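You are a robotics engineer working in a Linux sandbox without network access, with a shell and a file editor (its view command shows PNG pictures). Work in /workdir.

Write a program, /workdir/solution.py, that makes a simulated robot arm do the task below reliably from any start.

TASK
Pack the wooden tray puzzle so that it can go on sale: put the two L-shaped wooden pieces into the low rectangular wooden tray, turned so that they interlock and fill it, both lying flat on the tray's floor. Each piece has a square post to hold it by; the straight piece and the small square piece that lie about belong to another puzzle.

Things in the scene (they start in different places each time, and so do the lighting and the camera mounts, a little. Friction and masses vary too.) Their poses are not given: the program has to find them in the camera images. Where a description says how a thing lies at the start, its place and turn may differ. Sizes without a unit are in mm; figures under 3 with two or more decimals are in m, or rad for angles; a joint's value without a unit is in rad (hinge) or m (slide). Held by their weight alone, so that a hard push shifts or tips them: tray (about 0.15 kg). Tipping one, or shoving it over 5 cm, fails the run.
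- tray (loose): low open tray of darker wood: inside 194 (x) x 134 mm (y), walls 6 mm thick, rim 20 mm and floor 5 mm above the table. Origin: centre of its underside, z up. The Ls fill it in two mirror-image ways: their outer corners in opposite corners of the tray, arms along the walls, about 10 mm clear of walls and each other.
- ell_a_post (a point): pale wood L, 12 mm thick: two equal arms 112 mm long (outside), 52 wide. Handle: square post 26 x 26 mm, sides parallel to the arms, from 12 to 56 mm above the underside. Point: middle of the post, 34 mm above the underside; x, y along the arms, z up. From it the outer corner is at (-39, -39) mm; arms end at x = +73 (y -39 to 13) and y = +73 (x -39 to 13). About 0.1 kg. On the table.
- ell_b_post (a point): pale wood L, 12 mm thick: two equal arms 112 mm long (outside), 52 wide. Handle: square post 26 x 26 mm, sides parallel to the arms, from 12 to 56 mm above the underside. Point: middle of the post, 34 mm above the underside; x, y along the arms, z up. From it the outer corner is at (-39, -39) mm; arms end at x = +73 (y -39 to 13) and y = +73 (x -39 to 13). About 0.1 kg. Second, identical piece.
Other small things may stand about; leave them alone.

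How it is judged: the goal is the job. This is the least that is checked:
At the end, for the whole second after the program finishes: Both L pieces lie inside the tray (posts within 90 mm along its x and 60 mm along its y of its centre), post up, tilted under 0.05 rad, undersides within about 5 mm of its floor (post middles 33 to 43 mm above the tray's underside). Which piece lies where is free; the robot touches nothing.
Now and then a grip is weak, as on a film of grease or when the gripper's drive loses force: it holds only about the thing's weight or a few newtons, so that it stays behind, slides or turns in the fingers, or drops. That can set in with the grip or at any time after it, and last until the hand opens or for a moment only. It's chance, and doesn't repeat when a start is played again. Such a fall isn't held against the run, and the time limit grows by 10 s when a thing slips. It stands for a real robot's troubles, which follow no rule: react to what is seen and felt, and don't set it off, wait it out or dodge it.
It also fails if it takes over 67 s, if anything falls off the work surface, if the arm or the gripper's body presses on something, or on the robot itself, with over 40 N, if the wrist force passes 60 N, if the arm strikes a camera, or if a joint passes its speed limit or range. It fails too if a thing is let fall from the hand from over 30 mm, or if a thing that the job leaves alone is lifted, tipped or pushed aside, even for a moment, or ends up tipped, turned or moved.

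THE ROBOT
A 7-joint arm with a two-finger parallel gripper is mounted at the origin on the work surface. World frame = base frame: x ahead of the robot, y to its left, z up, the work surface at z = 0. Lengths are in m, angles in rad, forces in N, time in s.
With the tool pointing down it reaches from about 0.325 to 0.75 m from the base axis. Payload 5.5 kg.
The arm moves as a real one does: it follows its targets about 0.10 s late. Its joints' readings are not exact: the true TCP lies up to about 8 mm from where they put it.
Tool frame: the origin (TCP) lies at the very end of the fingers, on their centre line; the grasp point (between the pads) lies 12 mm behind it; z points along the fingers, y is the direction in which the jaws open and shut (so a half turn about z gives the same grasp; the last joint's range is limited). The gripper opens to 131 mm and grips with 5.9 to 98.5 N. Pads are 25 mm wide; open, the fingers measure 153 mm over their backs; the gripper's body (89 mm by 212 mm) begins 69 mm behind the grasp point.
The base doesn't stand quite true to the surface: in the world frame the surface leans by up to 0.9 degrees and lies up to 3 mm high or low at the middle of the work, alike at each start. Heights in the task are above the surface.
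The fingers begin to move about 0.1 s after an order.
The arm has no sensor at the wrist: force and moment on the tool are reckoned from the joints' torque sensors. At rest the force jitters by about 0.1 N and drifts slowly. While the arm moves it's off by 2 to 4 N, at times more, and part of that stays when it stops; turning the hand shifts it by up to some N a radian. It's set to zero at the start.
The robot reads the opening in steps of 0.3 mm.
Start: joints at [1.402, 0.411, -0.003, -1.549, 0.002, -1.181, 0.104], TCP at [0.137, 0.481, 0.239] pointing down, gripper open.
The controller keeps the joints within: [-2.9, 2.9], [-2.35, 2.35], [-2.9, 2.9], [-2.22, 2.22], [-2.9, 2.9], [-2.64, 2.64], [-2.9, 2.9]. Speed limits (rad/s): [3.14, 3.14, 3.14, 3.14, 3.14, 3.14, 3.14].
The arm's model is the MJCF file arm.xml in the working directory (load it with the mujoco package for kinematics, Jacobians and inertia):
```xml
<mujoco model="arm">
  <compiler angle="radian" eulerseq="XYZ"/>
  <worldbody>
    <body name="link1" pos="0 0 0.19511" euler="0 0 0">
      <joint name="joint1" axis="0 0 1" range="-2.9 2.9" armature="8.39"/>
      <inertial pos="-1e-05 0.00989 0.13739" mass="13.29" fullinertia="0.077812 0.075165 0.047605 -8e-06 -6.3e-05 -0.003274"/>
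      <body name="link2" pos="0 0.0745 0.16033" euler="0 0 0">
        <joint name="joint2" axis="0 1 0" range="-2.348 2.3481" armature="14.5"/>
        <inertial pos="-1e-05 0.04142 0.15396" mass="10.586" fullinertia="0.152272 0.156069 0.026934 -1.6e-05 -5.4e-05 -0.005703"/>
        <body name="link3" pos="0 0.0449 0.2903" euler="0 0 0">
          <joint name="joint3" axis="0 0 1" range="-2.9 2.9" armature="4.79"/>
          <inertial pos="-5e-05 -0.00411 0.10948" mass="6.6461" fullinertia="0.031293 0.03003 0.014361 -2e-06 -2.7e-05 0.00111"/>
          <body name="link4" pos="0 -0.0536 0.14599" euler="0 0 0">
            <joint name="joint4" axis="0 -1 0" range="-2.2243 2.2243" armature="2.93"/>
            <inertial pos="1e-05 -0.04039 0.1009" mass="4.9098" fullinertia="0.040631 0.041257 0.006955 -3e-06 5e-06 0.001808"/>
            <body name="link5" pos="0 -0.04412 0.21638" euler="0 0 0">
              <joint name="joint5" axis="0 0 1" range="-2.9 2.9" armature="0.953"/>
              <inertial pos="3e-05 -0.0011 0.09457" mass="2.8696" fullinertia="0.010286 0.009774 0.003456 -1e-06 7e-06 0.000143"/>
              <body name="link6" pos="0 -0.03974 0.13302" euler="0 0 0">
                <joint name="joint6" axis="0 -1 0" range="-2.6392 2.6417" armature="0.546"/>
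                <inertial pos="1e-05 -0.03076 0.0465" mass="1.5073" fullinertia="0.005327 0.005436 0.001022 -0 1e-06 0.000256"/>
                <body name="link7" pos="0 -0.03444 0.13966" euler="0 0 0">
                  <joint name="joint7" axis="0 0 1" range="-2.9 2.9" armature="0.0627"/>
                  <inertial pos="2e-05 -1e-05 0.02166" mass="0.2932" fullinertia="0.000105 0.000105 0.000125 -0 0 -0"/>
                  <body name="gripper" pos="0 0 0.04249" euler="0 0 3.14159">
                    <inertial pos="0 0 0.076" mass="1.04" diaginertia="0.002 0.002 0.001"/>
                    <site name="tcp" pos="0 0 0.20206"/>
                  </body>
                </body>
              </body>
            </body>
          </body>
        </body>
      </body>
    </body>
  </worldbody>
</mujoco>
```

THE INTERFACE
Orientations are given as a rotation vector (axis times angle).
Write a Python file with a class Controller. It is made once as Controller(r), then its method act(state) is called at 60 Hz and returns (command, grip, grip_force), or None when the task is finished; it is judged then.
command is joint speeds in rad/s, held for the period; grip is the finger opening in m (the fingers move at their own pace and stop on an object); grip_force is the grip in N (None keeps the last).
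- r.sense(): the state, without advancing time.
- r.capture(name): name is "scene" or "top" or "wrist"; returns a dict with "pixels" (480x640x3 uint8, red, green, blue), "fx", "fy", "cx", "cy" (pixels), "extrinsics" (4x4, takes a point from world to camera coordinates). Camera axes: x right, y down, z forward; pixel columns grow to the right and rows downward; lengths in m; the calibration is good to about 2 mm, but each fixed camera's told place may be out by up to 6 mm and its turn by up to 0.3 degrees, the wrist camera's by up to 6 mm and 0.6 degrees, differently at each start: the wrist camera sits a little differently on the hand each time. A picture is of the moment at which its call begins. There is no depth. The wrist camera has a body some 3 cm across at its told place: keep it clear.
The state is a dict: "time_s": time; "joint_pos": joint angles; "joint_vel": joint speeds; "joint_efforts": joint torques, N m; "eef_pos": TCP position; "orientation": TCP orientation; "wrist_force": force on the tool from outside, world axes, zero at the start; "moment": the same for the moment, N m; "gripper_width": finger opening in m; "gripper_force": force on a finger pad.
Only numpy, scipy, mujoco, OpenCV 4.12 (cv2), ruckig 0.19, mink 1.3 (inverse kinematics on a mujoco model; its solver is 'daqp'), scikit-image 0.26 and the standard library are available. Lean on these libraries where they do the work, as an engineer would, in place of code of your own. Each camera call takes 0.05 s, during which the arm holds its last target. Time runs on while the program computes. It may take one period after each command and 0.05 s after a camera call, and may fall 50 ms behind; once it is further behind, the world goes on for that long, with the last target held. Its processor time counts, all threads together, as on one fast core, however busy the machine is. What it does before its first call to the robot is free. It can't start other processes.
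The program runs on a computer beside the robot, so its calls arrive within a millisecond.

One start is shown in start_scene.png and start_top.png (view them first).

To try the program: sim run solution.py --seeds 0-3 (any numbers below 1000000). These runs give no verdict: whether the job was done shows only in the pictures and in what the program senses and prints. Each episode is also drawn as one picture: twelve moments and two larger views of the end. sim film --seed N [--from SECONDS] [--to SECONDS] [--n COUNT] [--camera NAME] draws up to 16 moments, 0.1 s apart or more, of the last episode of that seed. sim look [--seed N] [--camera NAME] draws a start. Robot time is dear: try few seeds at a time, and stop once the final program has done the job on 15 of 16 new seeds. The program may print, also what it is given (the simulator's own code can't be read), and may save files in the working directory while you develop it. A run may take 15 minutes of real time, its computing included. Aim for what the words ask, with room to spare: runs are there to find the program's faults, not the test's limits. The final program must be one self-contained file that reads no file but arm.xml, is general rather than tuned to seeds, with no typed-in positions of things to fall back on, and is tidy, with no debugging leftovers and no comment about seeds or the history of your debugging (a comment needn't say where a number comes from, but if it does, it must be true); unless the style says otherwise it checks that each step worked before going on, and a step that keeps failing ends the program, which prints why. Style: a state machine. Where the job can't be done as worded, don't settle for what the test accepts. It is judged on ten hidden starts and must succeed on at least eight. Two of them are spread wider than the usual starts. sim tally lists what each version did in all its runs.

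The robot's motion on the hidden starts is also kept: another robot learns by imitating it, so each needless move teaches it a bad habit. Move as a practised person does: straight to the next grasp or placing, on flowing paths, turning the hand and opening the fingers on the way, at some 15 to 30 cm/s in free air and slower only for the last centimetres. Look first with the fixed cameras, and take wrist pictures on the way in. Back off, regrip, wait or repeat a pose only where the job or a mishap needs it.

View /workdir/start_scene.png

View /workdir/start_top.png

```bash
cd /workdir; ls -la; sim --help; cat arm.xml | head -5; nproc; python -V
```

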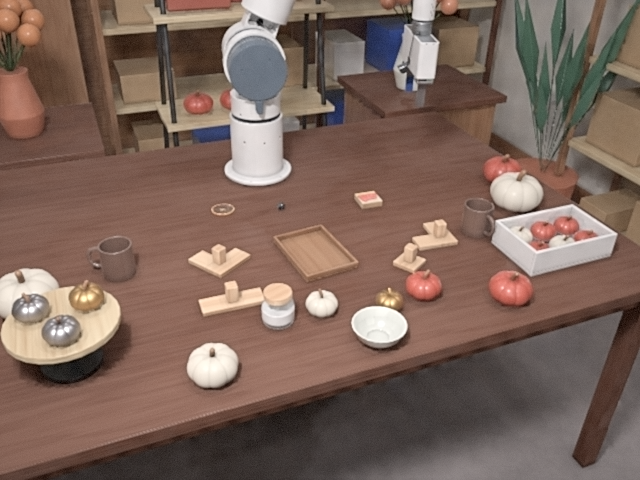

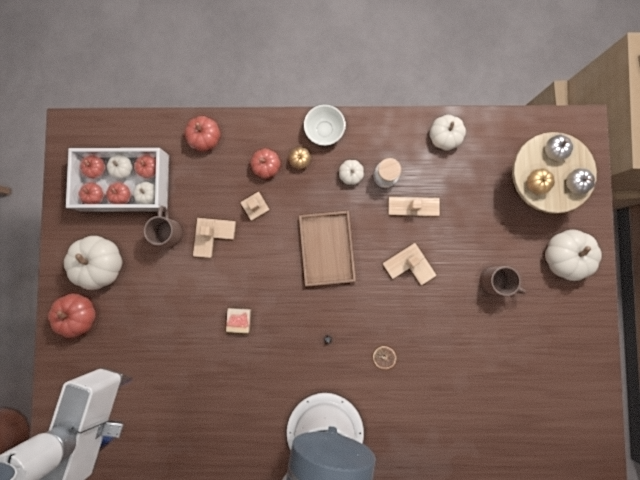

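```text
total 848
drwxr-xr-x  3 agent agent   4096 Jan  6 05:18 .
drwxr-xr-x 23 root  root    4096 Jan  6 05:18 ..
-rw-r--r--  1 agent agent   2440 Jan  1  1970 arm.xml
drwxr-xr-x  2 agent agent   4096 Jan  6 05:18 pics
-rw-r--r--  1 agent agent 444731 Jan  1  1970 start_scene.png
-rw-r--r--  1 agent agent 403851 Jan  1  1970 start_top.png
usage: sim [-h] {run,look,film,tally} ...

positional arguments:
  {run,look,film,tally}

options:
  -h, --help            show this help message and exit
<mujoco model="arm">
  <compiler angle="radian" eulerseq="XYZ"/>
  <worldbody>
    <body name="link1" pos="0 0 0.19511" euler="0 0 0">
      <joint name="joint1" axis="0 0 1" range="-2.9 2.9" armature="8.39"/>
4
Python 3.13.15
```

```bash
cd /workdir; for c in run look film tally; do sim $c --help; done; ls pics; for s in 1 2 3 4 5 6; do sim look --seed $s --camera top; done; sim look --seed 1 --camera wrist
```

```text
usage: sim run [-h] [--seeds SEEDS] [--film] program

positional arguments:
  program

options:
  -h, --help     show this help message and exit
  --seeds SEEDS
  --film
usage: sim look [-h] [--seed SEED] [--camera CAMERA]

options:
  -h, --help       show this help message and exit
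  --seed SEED
  --camera CAMERA
usage: sim film [-h] [--seed SEED] [--from START] [--to STOP] [--n N]
                [--camera CAMERA]

options:
  -h, --help       show this help message and exit
  --seed SEED
  --from START
  --to STOP
  --n N
  --camera CAMERA
usage: sim tally [-h] [program]

positional arguments:
  program

options:
  -h, --help  show this help message and exit
picture: /workdir/pics/look_1.png
picture: /workdir/pics/look_2.png
picture: /workdir/pics/look_3.png
picture: /workdir/pics/look_4.png
picture: /workdir/pics/look_5.png
picture: /workdir/pics/look_6.png
picture: /workdir/pics/look_7.png
```

```bash
cd /workdir; python -c "
import cv2,numpy as np
im=[cv2.imread(f'pics/look_{i}.png') for i in range(1,8)]
print([i.shape for i in im])
cv2.imwrite('m.png',np.vstack([np.hstack(im[0:2]),np.hstack(im[2:4]),np.hstack(im[4:6])]))"
```

View /workdir/m.png

View /workdir/pics/look_7.png

```text
[(480, 640, 3), (480, 640, 3), (480, 640, 3), (480, 640, 3), (480, 640, 3), (480, 640, 3), (480, 640, 3)]
```

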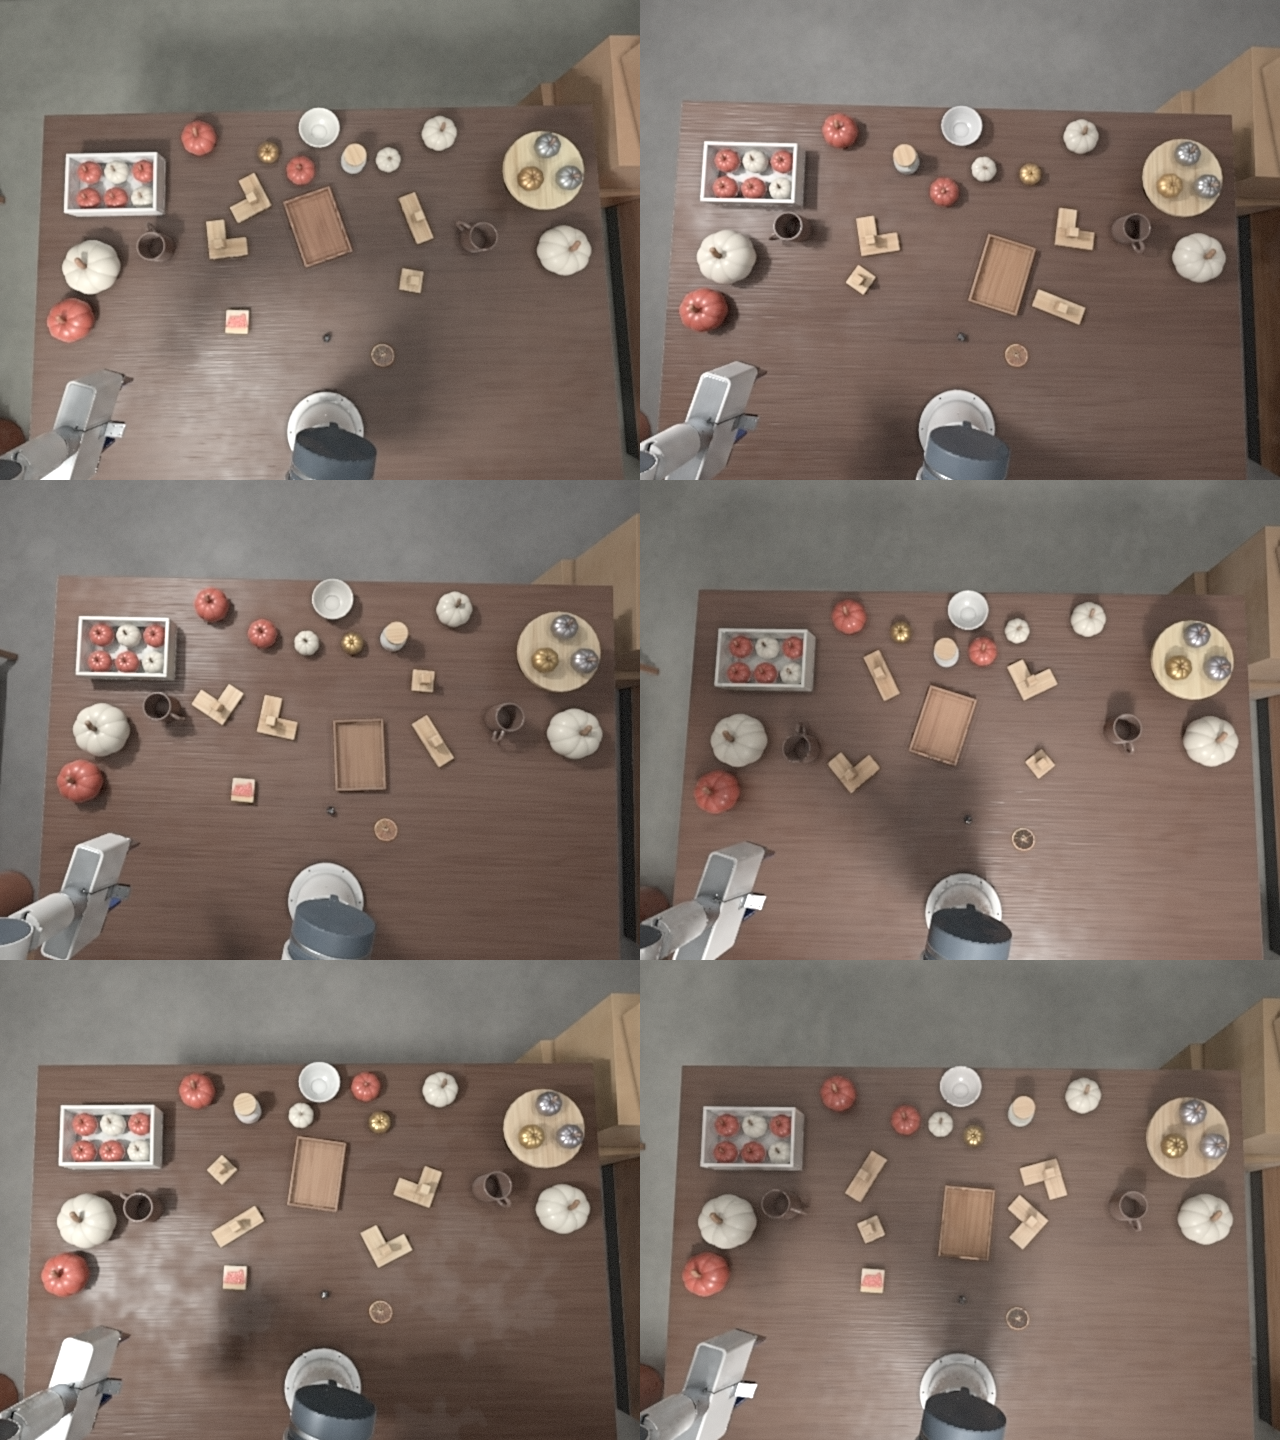

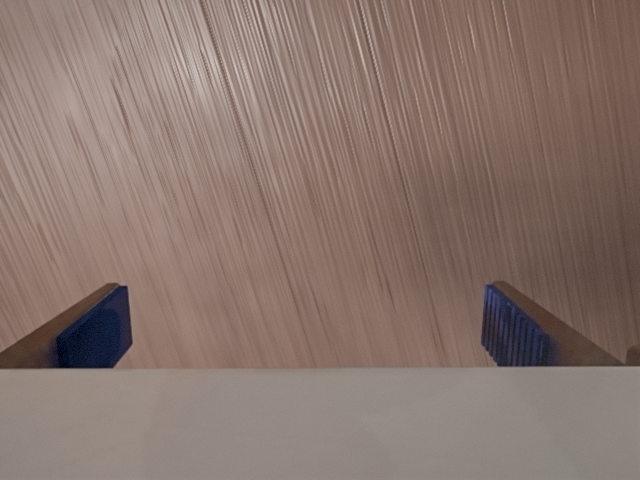

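```bash
cd /workdir; mkdir -p data; cat > probe0.py <<'E'
import pickle,os,numpy as np,time
class Controller:
    def __init__(s,r): s.r=r
    def act(s,st):
        d={n:s.r.capture(n) for n in('top','scene','wrist')}; d['st']=st
        import zlib
        k=len([f for f in os.listdir('/workdir/data') if f.startswith('s0_')])
        h=zlib.crc32(d['top']['extrinsics'].tobytes() if hasattr(d['top']['extrinsics'],'tobytes') else str(d['top']['extrinsics']).encode())
        pickle.dump(d,open(f'/workdir/data/s0_{h}.pkl','wb'))
        np.set_printoptions(precision=4,suppress=True)
        print(h)
        if k==0:
            print(st)
        from scipy.spatial.transform import Rotation as R
        for n in('top','scene','wrist'):
            c=d[n];T=np.linalg.inv(c['extrinsics'])
            if n=='wrist':
                H=np.eye(4);H[:3,:3]=R.from_rotvec(st['orientation']).as_matrix();H[:3,3]=st['eef_pos'];T=np.linalg.inv(H)@T
            print(n,c['fx'],c['fy'],c['cx'],c['cy'],T[:3,3],T[:3,2],T[:3,0])
        return None
E
time sim run probe0.py --seeds 0-11; ls data pics
```

```text
seed 0: ran (1.45 s)
  peaks (forces smoothed over 0.04 s; joint_speed as a share of its limit): {'wrist_N': 0.12, 'joint_speed': 0.0}
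  printed:
    1640366998
    top 406.25136499057623 406.25136499057623 318.82309138716846 242.92793120444563 [0.4284 0.0031 1.1875] [ 0.0918 -0.0017 -0.9958] [-0.0074 -1.      0.001 ]
    scene 621.7293435612314 621.7293435612314 322.8875861976189 239.92197986871685 [ 1.7554 -0.506   0.9277] [-0.7701  0.327  -0.5477] [0.385  0.9229 0.0097]
    wrist 514.0439743204073 514.0439743204073 315.3011504974679 240.11813374283278 [ 0.0665 -0.0009 -0.1815] [-0.225  -0.0008  0.9744] [-0.0001  1.      0.0008]
seed 1: ran (1.45 s)
  peaks (forces smoothed over 0.04 s; joint_speed as a share of its limit): {'wrist_N': 0.12, 'joint_speed': 0.0}
  printed:
    1874910449
    top 406.25136499057623 406.25136499057623 318.82309138716846 242.92793120444563 [0.4107 0.0137 1.2084] [ 0.1016  0.0017 -0.9948] [-0.0201 -0.9998 -0.0038]
    scene 621.7293435612314 621.7293435612314 322.8875861976189 239.92197986871685 [ 1.7586 -0.5273  0.8894] [-0.7735  0.3455 -0.5313] [0.3998 0.9165 0.0139]
    wrist 514.0439743204073 514.0439743204073 315.3011504974679 240.11813374283278 [ 0.0665 -0.0009 -0.1815] [-0.225  -0.0008  0.9744] [-0.0001  1.      0.0008]
seed 2: ran (1.45 s)
  peaks (forces smoothed over 0.04 s; joint_speed as a share of its limit): {'wrist_N': 0.12, 'joint_speed': 0.0}
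  printed:
    3618650715
    {'time_s': 0.0, 'joint_pos': array([ 1.4015,  0.4115, -0.0022, -1.5558,  0.0027, -1.181 ,  0.1039]), 'joint_vel': array([ 0.0008, -0.    ,  0.0007, -0.0011,  0.0009,  0.0009,  0.0001]), 'joint_efforts': array([  0.5981, -83.7801,  -4.7191,  21.9269,  -1.8495,  -0.0414,
            -0.0081]), 'eef_pos': array([0.1351, 0.4779, 0.2361]), 'orientation': array([ 2.5034,  1.8924, -0.0095]), 'wrist_force': array([0., 0., 0.]), 'moment': array([ 0.0008,  0.0042, -0.0023]), 'gripper_force': 0.0, 'gripper_width': 0.13104}
    top 406.25136499057623 406.25136499057623 318.82309138716846 242.92793120444563 [0.4221 0.0306 1.2138] [ 0.0971 -0.0236 -0.995 ] [ 0.0143 -0.9996  0.0251]
    scene 621.7293435612314 621.7293435612314 322.8875861976189 239.92197986871685 [ 1.7748 -0.4998  0.9137] [-0.7762  0.315  -0.5461] [ 0.3848  0.9229 -0.0146]
    wrist 514.0439743204073 514.0439743204073 315.3011504974679 240.11813374283278 [ 0.0664 -0.0009 -0.1815] [-0.225  -0.0008  0.9744] [-0.0001  1.      0.0008]
seed 3: ran (1.45 s)
  peaks (forces smoothed over 0.04 s; joint_speed as a share of its limit): {'wrist_N': 0.12, 'joint_speed': 0.0}
  printed:
    1962793273
    top 406.25136499057623 406.25136499057623 318.82309138716846 242.92793120444563 [0.4351 0.0138 1.2149] [ 0.0668  0.0111 -0.9977] [ 0.0235 -0.9997 -0.0096]
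    scene 621.7293435612314 621.7293435612314 322.8875861976189 239.92197986871685 [ 1.774  -0.5152  0.915 ] [-0.7726  0.3212 -0.5477] [ 0.3844  0.9232 -0.0009]
    wrist 514.0439743204073 514.0439743204073 315.3011504974679 240.11813374283278 [ 0.0664 -0.0009 -0.1815] [-0.225  -0.0007  0.9744] [-0.0001  1.      0.0007]
seed 4: ran (1.45 s)
  peaks (forces smoothed over 0.04 s; joint_speed as a share of its limit): {'wrist_N': 0.12, 'joint_speed': 0.0}
  printed:
    3835444816
    top 406.25136499057623 406.25136499057623 318.82309138716846 242.92793120444563 [0.4117 0.0006 1.2118] [ 0.1049  0.017  -0.9943] [ 0.0122 -0.9998 -0.0158]
    scene 621.7293435612314 621.7293435612314 322.8875861976189 239.92197986871685 [ 1.7716 -0.4902  0.9146] [-0.7827  0.3225 -0.5322] [ 0.3834  0.9236 -0.0042]
    wrist 514.0439743204073 514.0439743204073 315.3011504974679 240.11813374283278 [ 0.0664 -0.0009 -0.1815] [-0.225  -0.0008  0.9744] [-0.0001  1.      0.0007]
seed 5: ran (1.45 s)
  peaks (forces smoothed over 0.04 s; joint_speed as a share of its limit): {'wrist_N': 0.12, 'joint_speed': 0.0}
  printed:
    1022888359
    top 406.25136499057623 406.25136499057623 318.82309138716846 242.92793120444563 [0.4207 0.0255 1.1996] [ 0.0869 -0.0176 -0.9961] [-0.0164 -0.9997  0.0163]
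    scene 621.7293435612314 621.7293435612314 322.8875861976189 239.92197986871685 [ 1.7619 -0.5182  0.9137] [-0.7732  0.3315 -0.5407] [0.3806 0.9245 0.0225]
    wrist 514.0439743204073 514.0439743204073 315.3011504974679 240.11813374283278 [ 0.0665 -0.0009 -0.1815] [-0.225  -0.0008  0.9744] [-0.0001  1.      0.0008]
seed 6: ran (1.45 s)
  peaks (forces smoothed over 0.04 s; joint_speed as a share of its limit): {'wrist_N': 0.12, 'joint_speed': 0.0}
  printed:
    3664472650
    top 406.25136499057623 406.25136499057623 318.82309138716846 242.92793120444563 [ 0.4479 -0.0005  1.2022] [ 0.0757 -0.0007 -0.9971] [ 0.0127 -0.9999  0.0017]
    scene 621.7293435612314 621.7293435612314 322.8875861976189 239.92197986871685 [ 1.7571 -0.5118  0.9203] [-0.7696  0.3329 -0.5449] [0.392  0.9199 0.0085]
    wrist 514.0439743204073 514.0439743204073 315.3011504974679 240.11813374283278 [ 0.0664 -0.0009 -0.1815] [-0.225  -0.0008  0.9744] [-0.0001  1.      0.0008]
seed 7: ran (1.45 s)
  peaks (forces smoothed over 0.04 s; joint_speed as a share of its limit): {'wrist_N': 0.12, 'joint_speed': 0.0}
  printed:
    286419833
    top 406.25136499057623 406.25136499057623 318.82309138716846 242.92793120444563 [0.4077 0.0043 1.1924] [ 0.1042  0.0177 -0.9944] [ 0.03   -0.9994 -0.0147]
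    scene 621.7293435612314 621.7293435612314 322.8875861976189 239.92197986871685 [ 1.75   -0.5231  0.8886] [-0.7754  0.3348 -0.5354] [ 0.4072  0.9132 -0.0187]
    wrist 514.0439743204073 514.0439743204073 315.3011504974679 240.11813374283278 [ 0.0665 -0.0009 -0.1815] [-0.225  -0.0008  0.9744] [-0.0001  1.      0.0008]
seed 8: ran (1.45 s)
  peaks (forces smoothed over 0.04 s; joint_speed as a share of its limit): {'wrist_N': 0.12, 'joint_speed': 0.0}
  printed:
    3234842493
    top 406.25136499057623 406.25136499057623 318.82309138716846 242.92793120444563 [0.4427 0.0221 1.2046] [ 0.0747 -0.0237 -0.9969] [ 0.0227 -0.9994  0.0255]
    scene 621.7293435612314 621.7293435612314 322.8875861976189 239.92197986871685 [ 1.7891 -0.5067  0.8887] [-0.792   0.3174 -0.5215] [ 0.377   0.9262 -0.009 ]
    wrist 514.0439743204073 514.0439743204073 315.3011504974679 240.11813374283278 [ 0.0664 -0.0009 -0.1815] [-0.225  -0.0008  0.9744] [-0.0001  1.      0.0007]
seed 9: ran (1.45 s)
  peaks (forces smoothed over 0.04 s; joint_speed as a share of its limit): {'wrist_N': 0.12, 'joint_speed': 0.0}
  printed:
    817262009
    top 406.25136499057623 406.25136499057623 318.82309138716846 242.92793120444563 [0.421  0.013  1.2132] [ 0.1012 -0.0038 -0.9949] [-0.0271 -0.9996  0.001 ]
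    scene 621.7293435612314 621.7293435612314 322.8875861976189 239.92197986871685 [ 1.7632 -0.4989  0.9005] [-0.7785  0.3337 -0.5316] [0.3873 0.9219 0.0115]
    wrist 514.0439743204073 514.0439743204073 315.3011504974679 240.11813374283278 [ 0.0664 -0.0009 -0.1815] [-0.225  -0.0008  0.9744] [-0.0002  1.      0.0008]
seed 10: ran (1.45 s)
  peaks (forces smoothed over 0.04 s; joint_speed as a share of its limit): {'wrist_N': 0.12, 'joint_speed': 0.0}
  printed:
    3401130263
    top 406.25136499057623 406.25136499057623 318.82309138716846 242.92793120444563 [0.4474 0.0039 1.219 ] [ 0.0525 -0.0051 -0.9986] [ 0.0243 -0.9997  0.0064]
    scene 621.7293435612314 621.7293435612314 322.8875861976189 239.92197986871685 [ 1.7587 -0.5011  0.9119] [-0.7639  0.3324 -0.5532] [0.3935 0.9193 0.0089]
    wrist 514.0439743204073 514.0439743204073 315.3011504974679 240.11813374283278 [ 0.0664 -0.0009 -0.1815] [-0.225  -0.0008  0.9744] [-0.0001  1.      0.0007]
seed 11: ran (1.45 s)
  peaks (forces smoothed over 0.04 s; joint_speed as a share of its limit): {'wrist_N': 0.12, 'joint_speed': 0.0}
  printed:
    3571590494
    top 406.25136499057623 406.25136499057623 318.82309138716846 242.92793120444563 [0.4175 0.0055 1.219 ] [ 0.0943  0.0144 -0.9954] [-0.0059 -0.9999 -0.015 ]
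    scene 621.7293435612314 621.7293435612314 322.8875861976189 239.92197986871685 [ 1.7503 -0.4895  0.9127] [-0.7778  0.3137 -0.5446] [0.371  0.9286 0.0051]
    wrist 514.0439743204073 514.0439743204073 315.3011504974679 240.11813374283278 [ 0.0665 -0.0009 -0.1815] [-0.225  -0.0008  0.9744] [-0.0001  1.      0.0008]
12 run
data:
s0_1022888359.pkl
s0_1640366998.pkl
s0_1874910449.pkl
s0_1962793273.pkl
s0_286419833.pkl
s0_3234842493.pkl
s0_3401130263.pkl
s0_3571590494.pkl
s0_3618650715.pkl
s0_3664472650.pkl
s0_3835444816.pkl
s0_817262009.pkl

pics:
look_1.png
look_2.png
look_3.png
look_4.png
look_5.png
look_6.png
look_7.png

real	0m10.876s
user	0m0.024s
sys	0m0.007s
```

```bash
cd /workdir; cat > v1.py <<'E'
import pickle,glob,cv2,numpy as np
fs=sorted(glob.glob('data/s0_*'))
D=[pickle.load(open(f,'rb')) for f in fs]
def grid(l,n): return np.vstack([np.hstack(l[i:i+n]) for i in range(0,len(l),n)])
cv2.imwrite('m.png',grid([d['wrist']['pixels'][250:400,:,::-1] for d in D],2))
o=[]
for d in D:
    p=d['top']['pixels'][120:350,150:490]
    lab=cv2.cvtColor(p.astype(np.float32)/255,cv2.COLOR_RGB2Lab)
    o+=[p[...,::-1],cv2.applyColorMap(np.clip((lab[...,2]-0.6*lab[...,1])*12+40,0,255).astype(np.uint8),cv2.COLORMAP_TURBO)]
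cv2.imwrite('m2.png',grid(o,4))
E
python v1.py
```

View /workdir/m.png

View /workdir/m2.png

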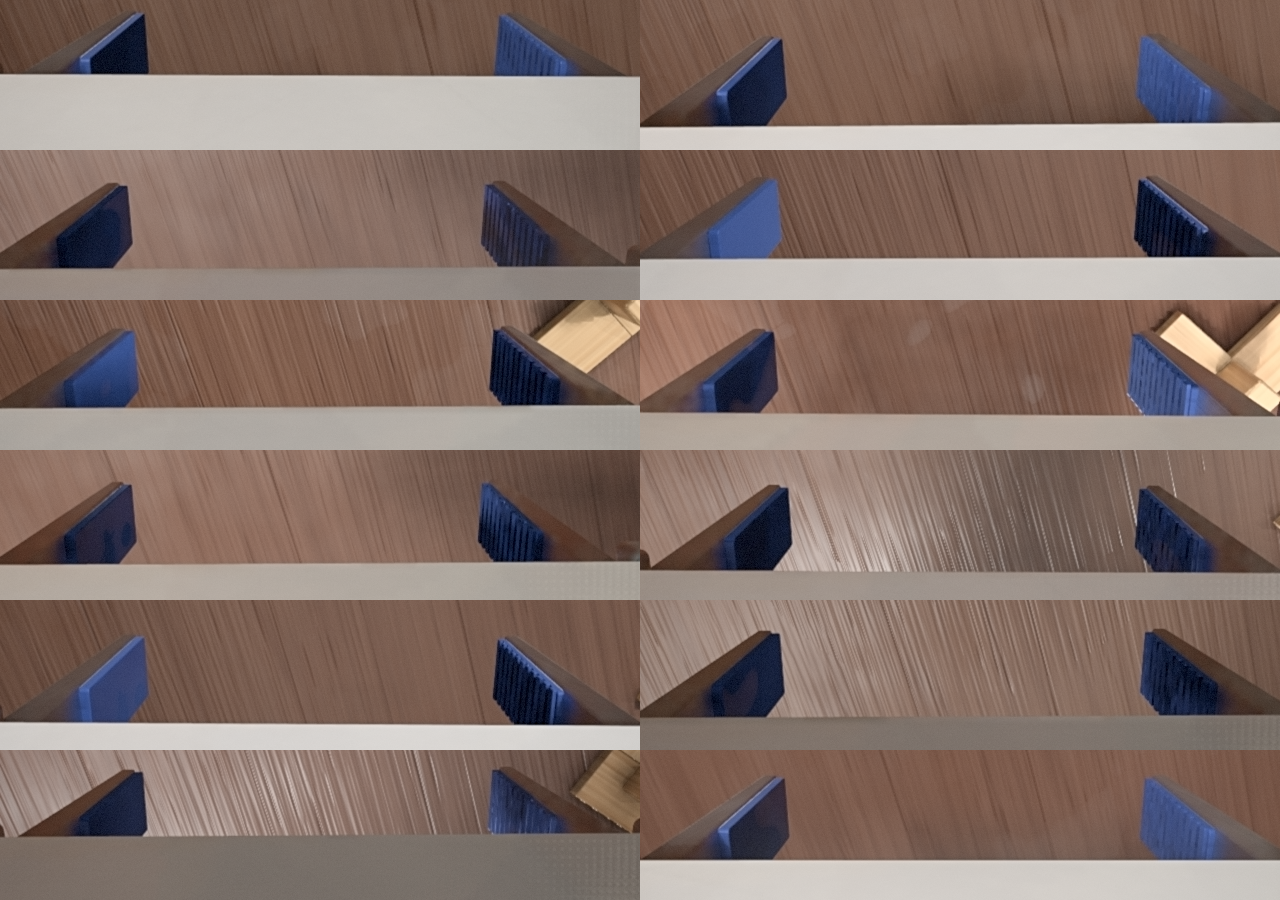

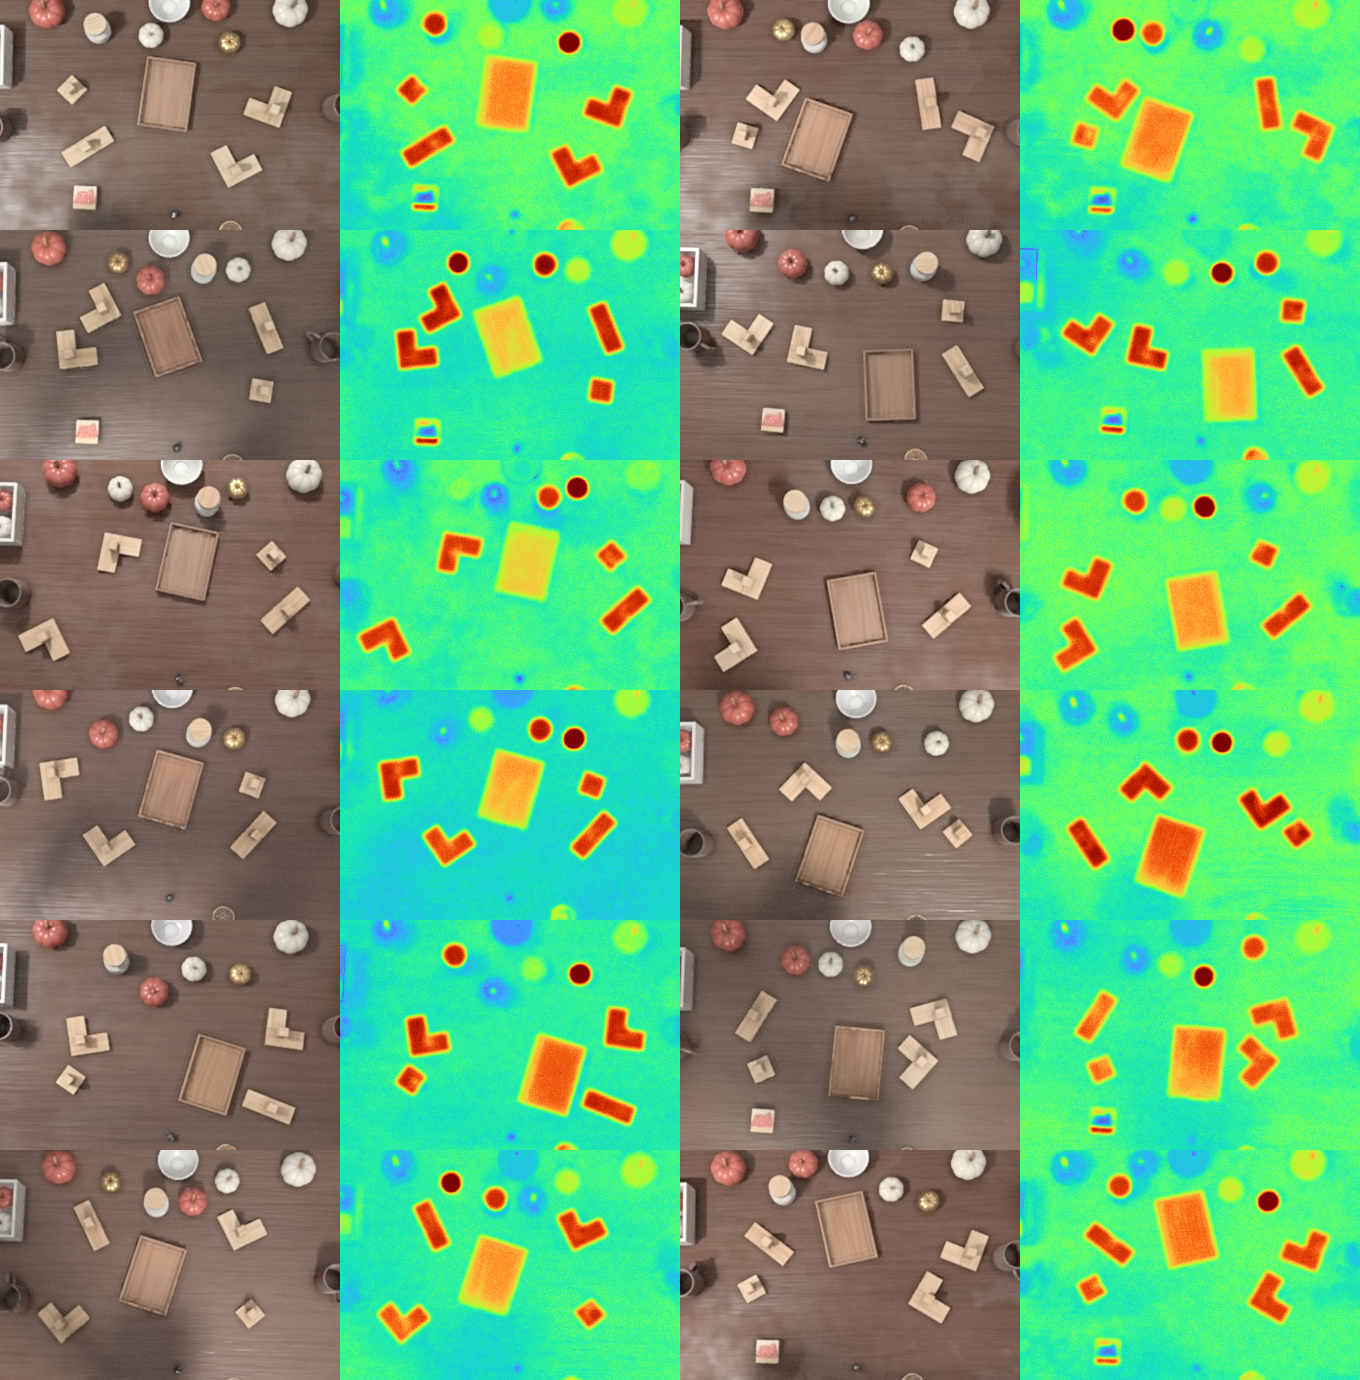

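```bash
cd /workdir; cat > v2.py <<'E'
import pickle,cv2,numpy as np
d=pickle.load(open('data/s0_1874910449.pkl','rb'))
a=cv2.resize(d['top']['pixels'][100:340,120:520,::-1],None,fx=3,fy=3,interpolation=cv2.INTER_CUBIC)
b=cv2.resize(d['scene']['pixels'][170:410,100:500,::-1],None,fx=3,fy=3,interpolation=cv2.INTER_CUBIC)
cv2.imwrite('m.png',np.vstack([a,b]))
E
python v2.py
```

View /workdir/m.png

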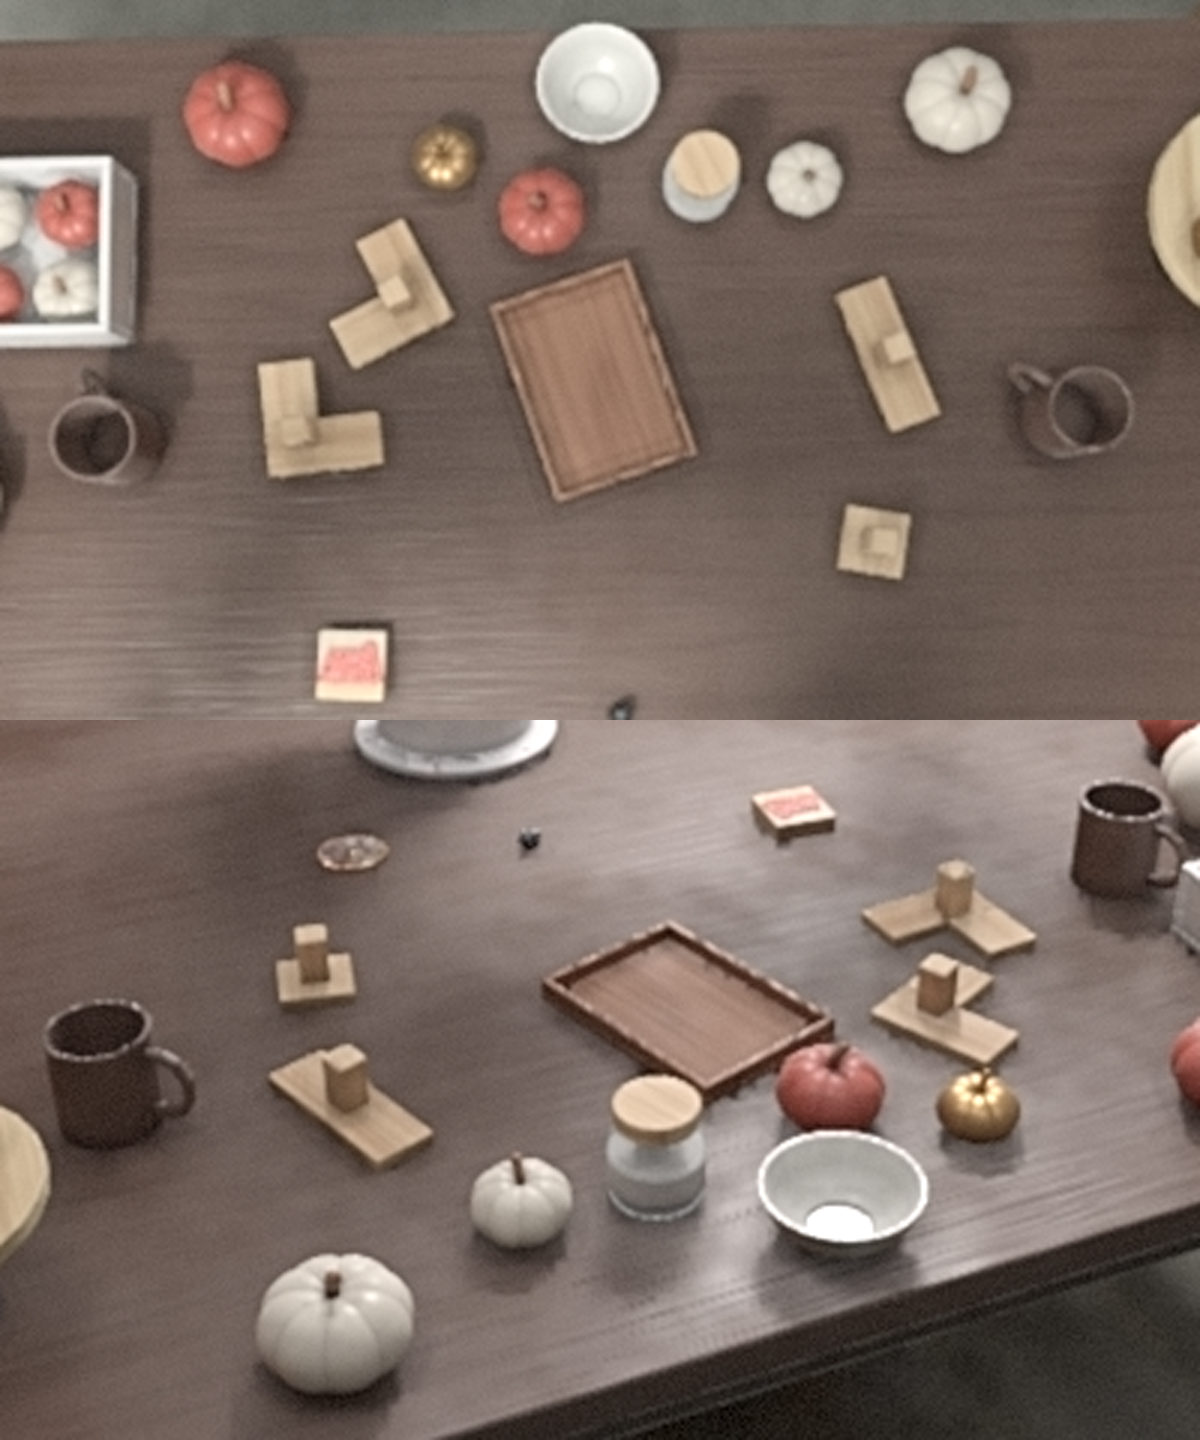

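```bash
cd /workdir; cat > v3.py <<'E'
import pickle,cv2,numpy as np
d=pickle.load(open('data/s0_1874910449.pkl','rb'))
def P(c): return np.array([[c['fx'],0,c['cx']],[0,c['fy'],c['cy']],[0,0,1]])@np.array(c['extrinsics'])[:3]
for n,a,b in [('jar',(705,163),(657,1101)),('mugR',(1090,408),(98,1030)),('mugL',(93,438),(1122,800)),('red',(538,197),(843,1047)),('post',(398,293),(938,962)),('post2',(882,541),(311,931)),('traycorner',(695,453),(545,986))]:
    X=cv2.triangulatePoints(P(d['top']),P(d['scene']),np.array([[(a[0]-1)/3+120],[(a[1]-1)/3+100]]),np.array([[(b[0]-1)/3+100],[(b[1]-721)/3+170]]))
    print(n,(X[:3]/X[3]).ravel().round(3))
E
python v3.py
```

```text
jar [ 0.779 -0.096  0.074]
mugR [ 0.537 -0.45   0.073]
mugL [0.526 0.483 0.077]
red [0.755 0.068 0.06 ]
post [0.665 0.205 0.05 ]
post2 [ 0.416 -0.258  0.045]
traycorner [ 0.508 -0.083  0.002]
```

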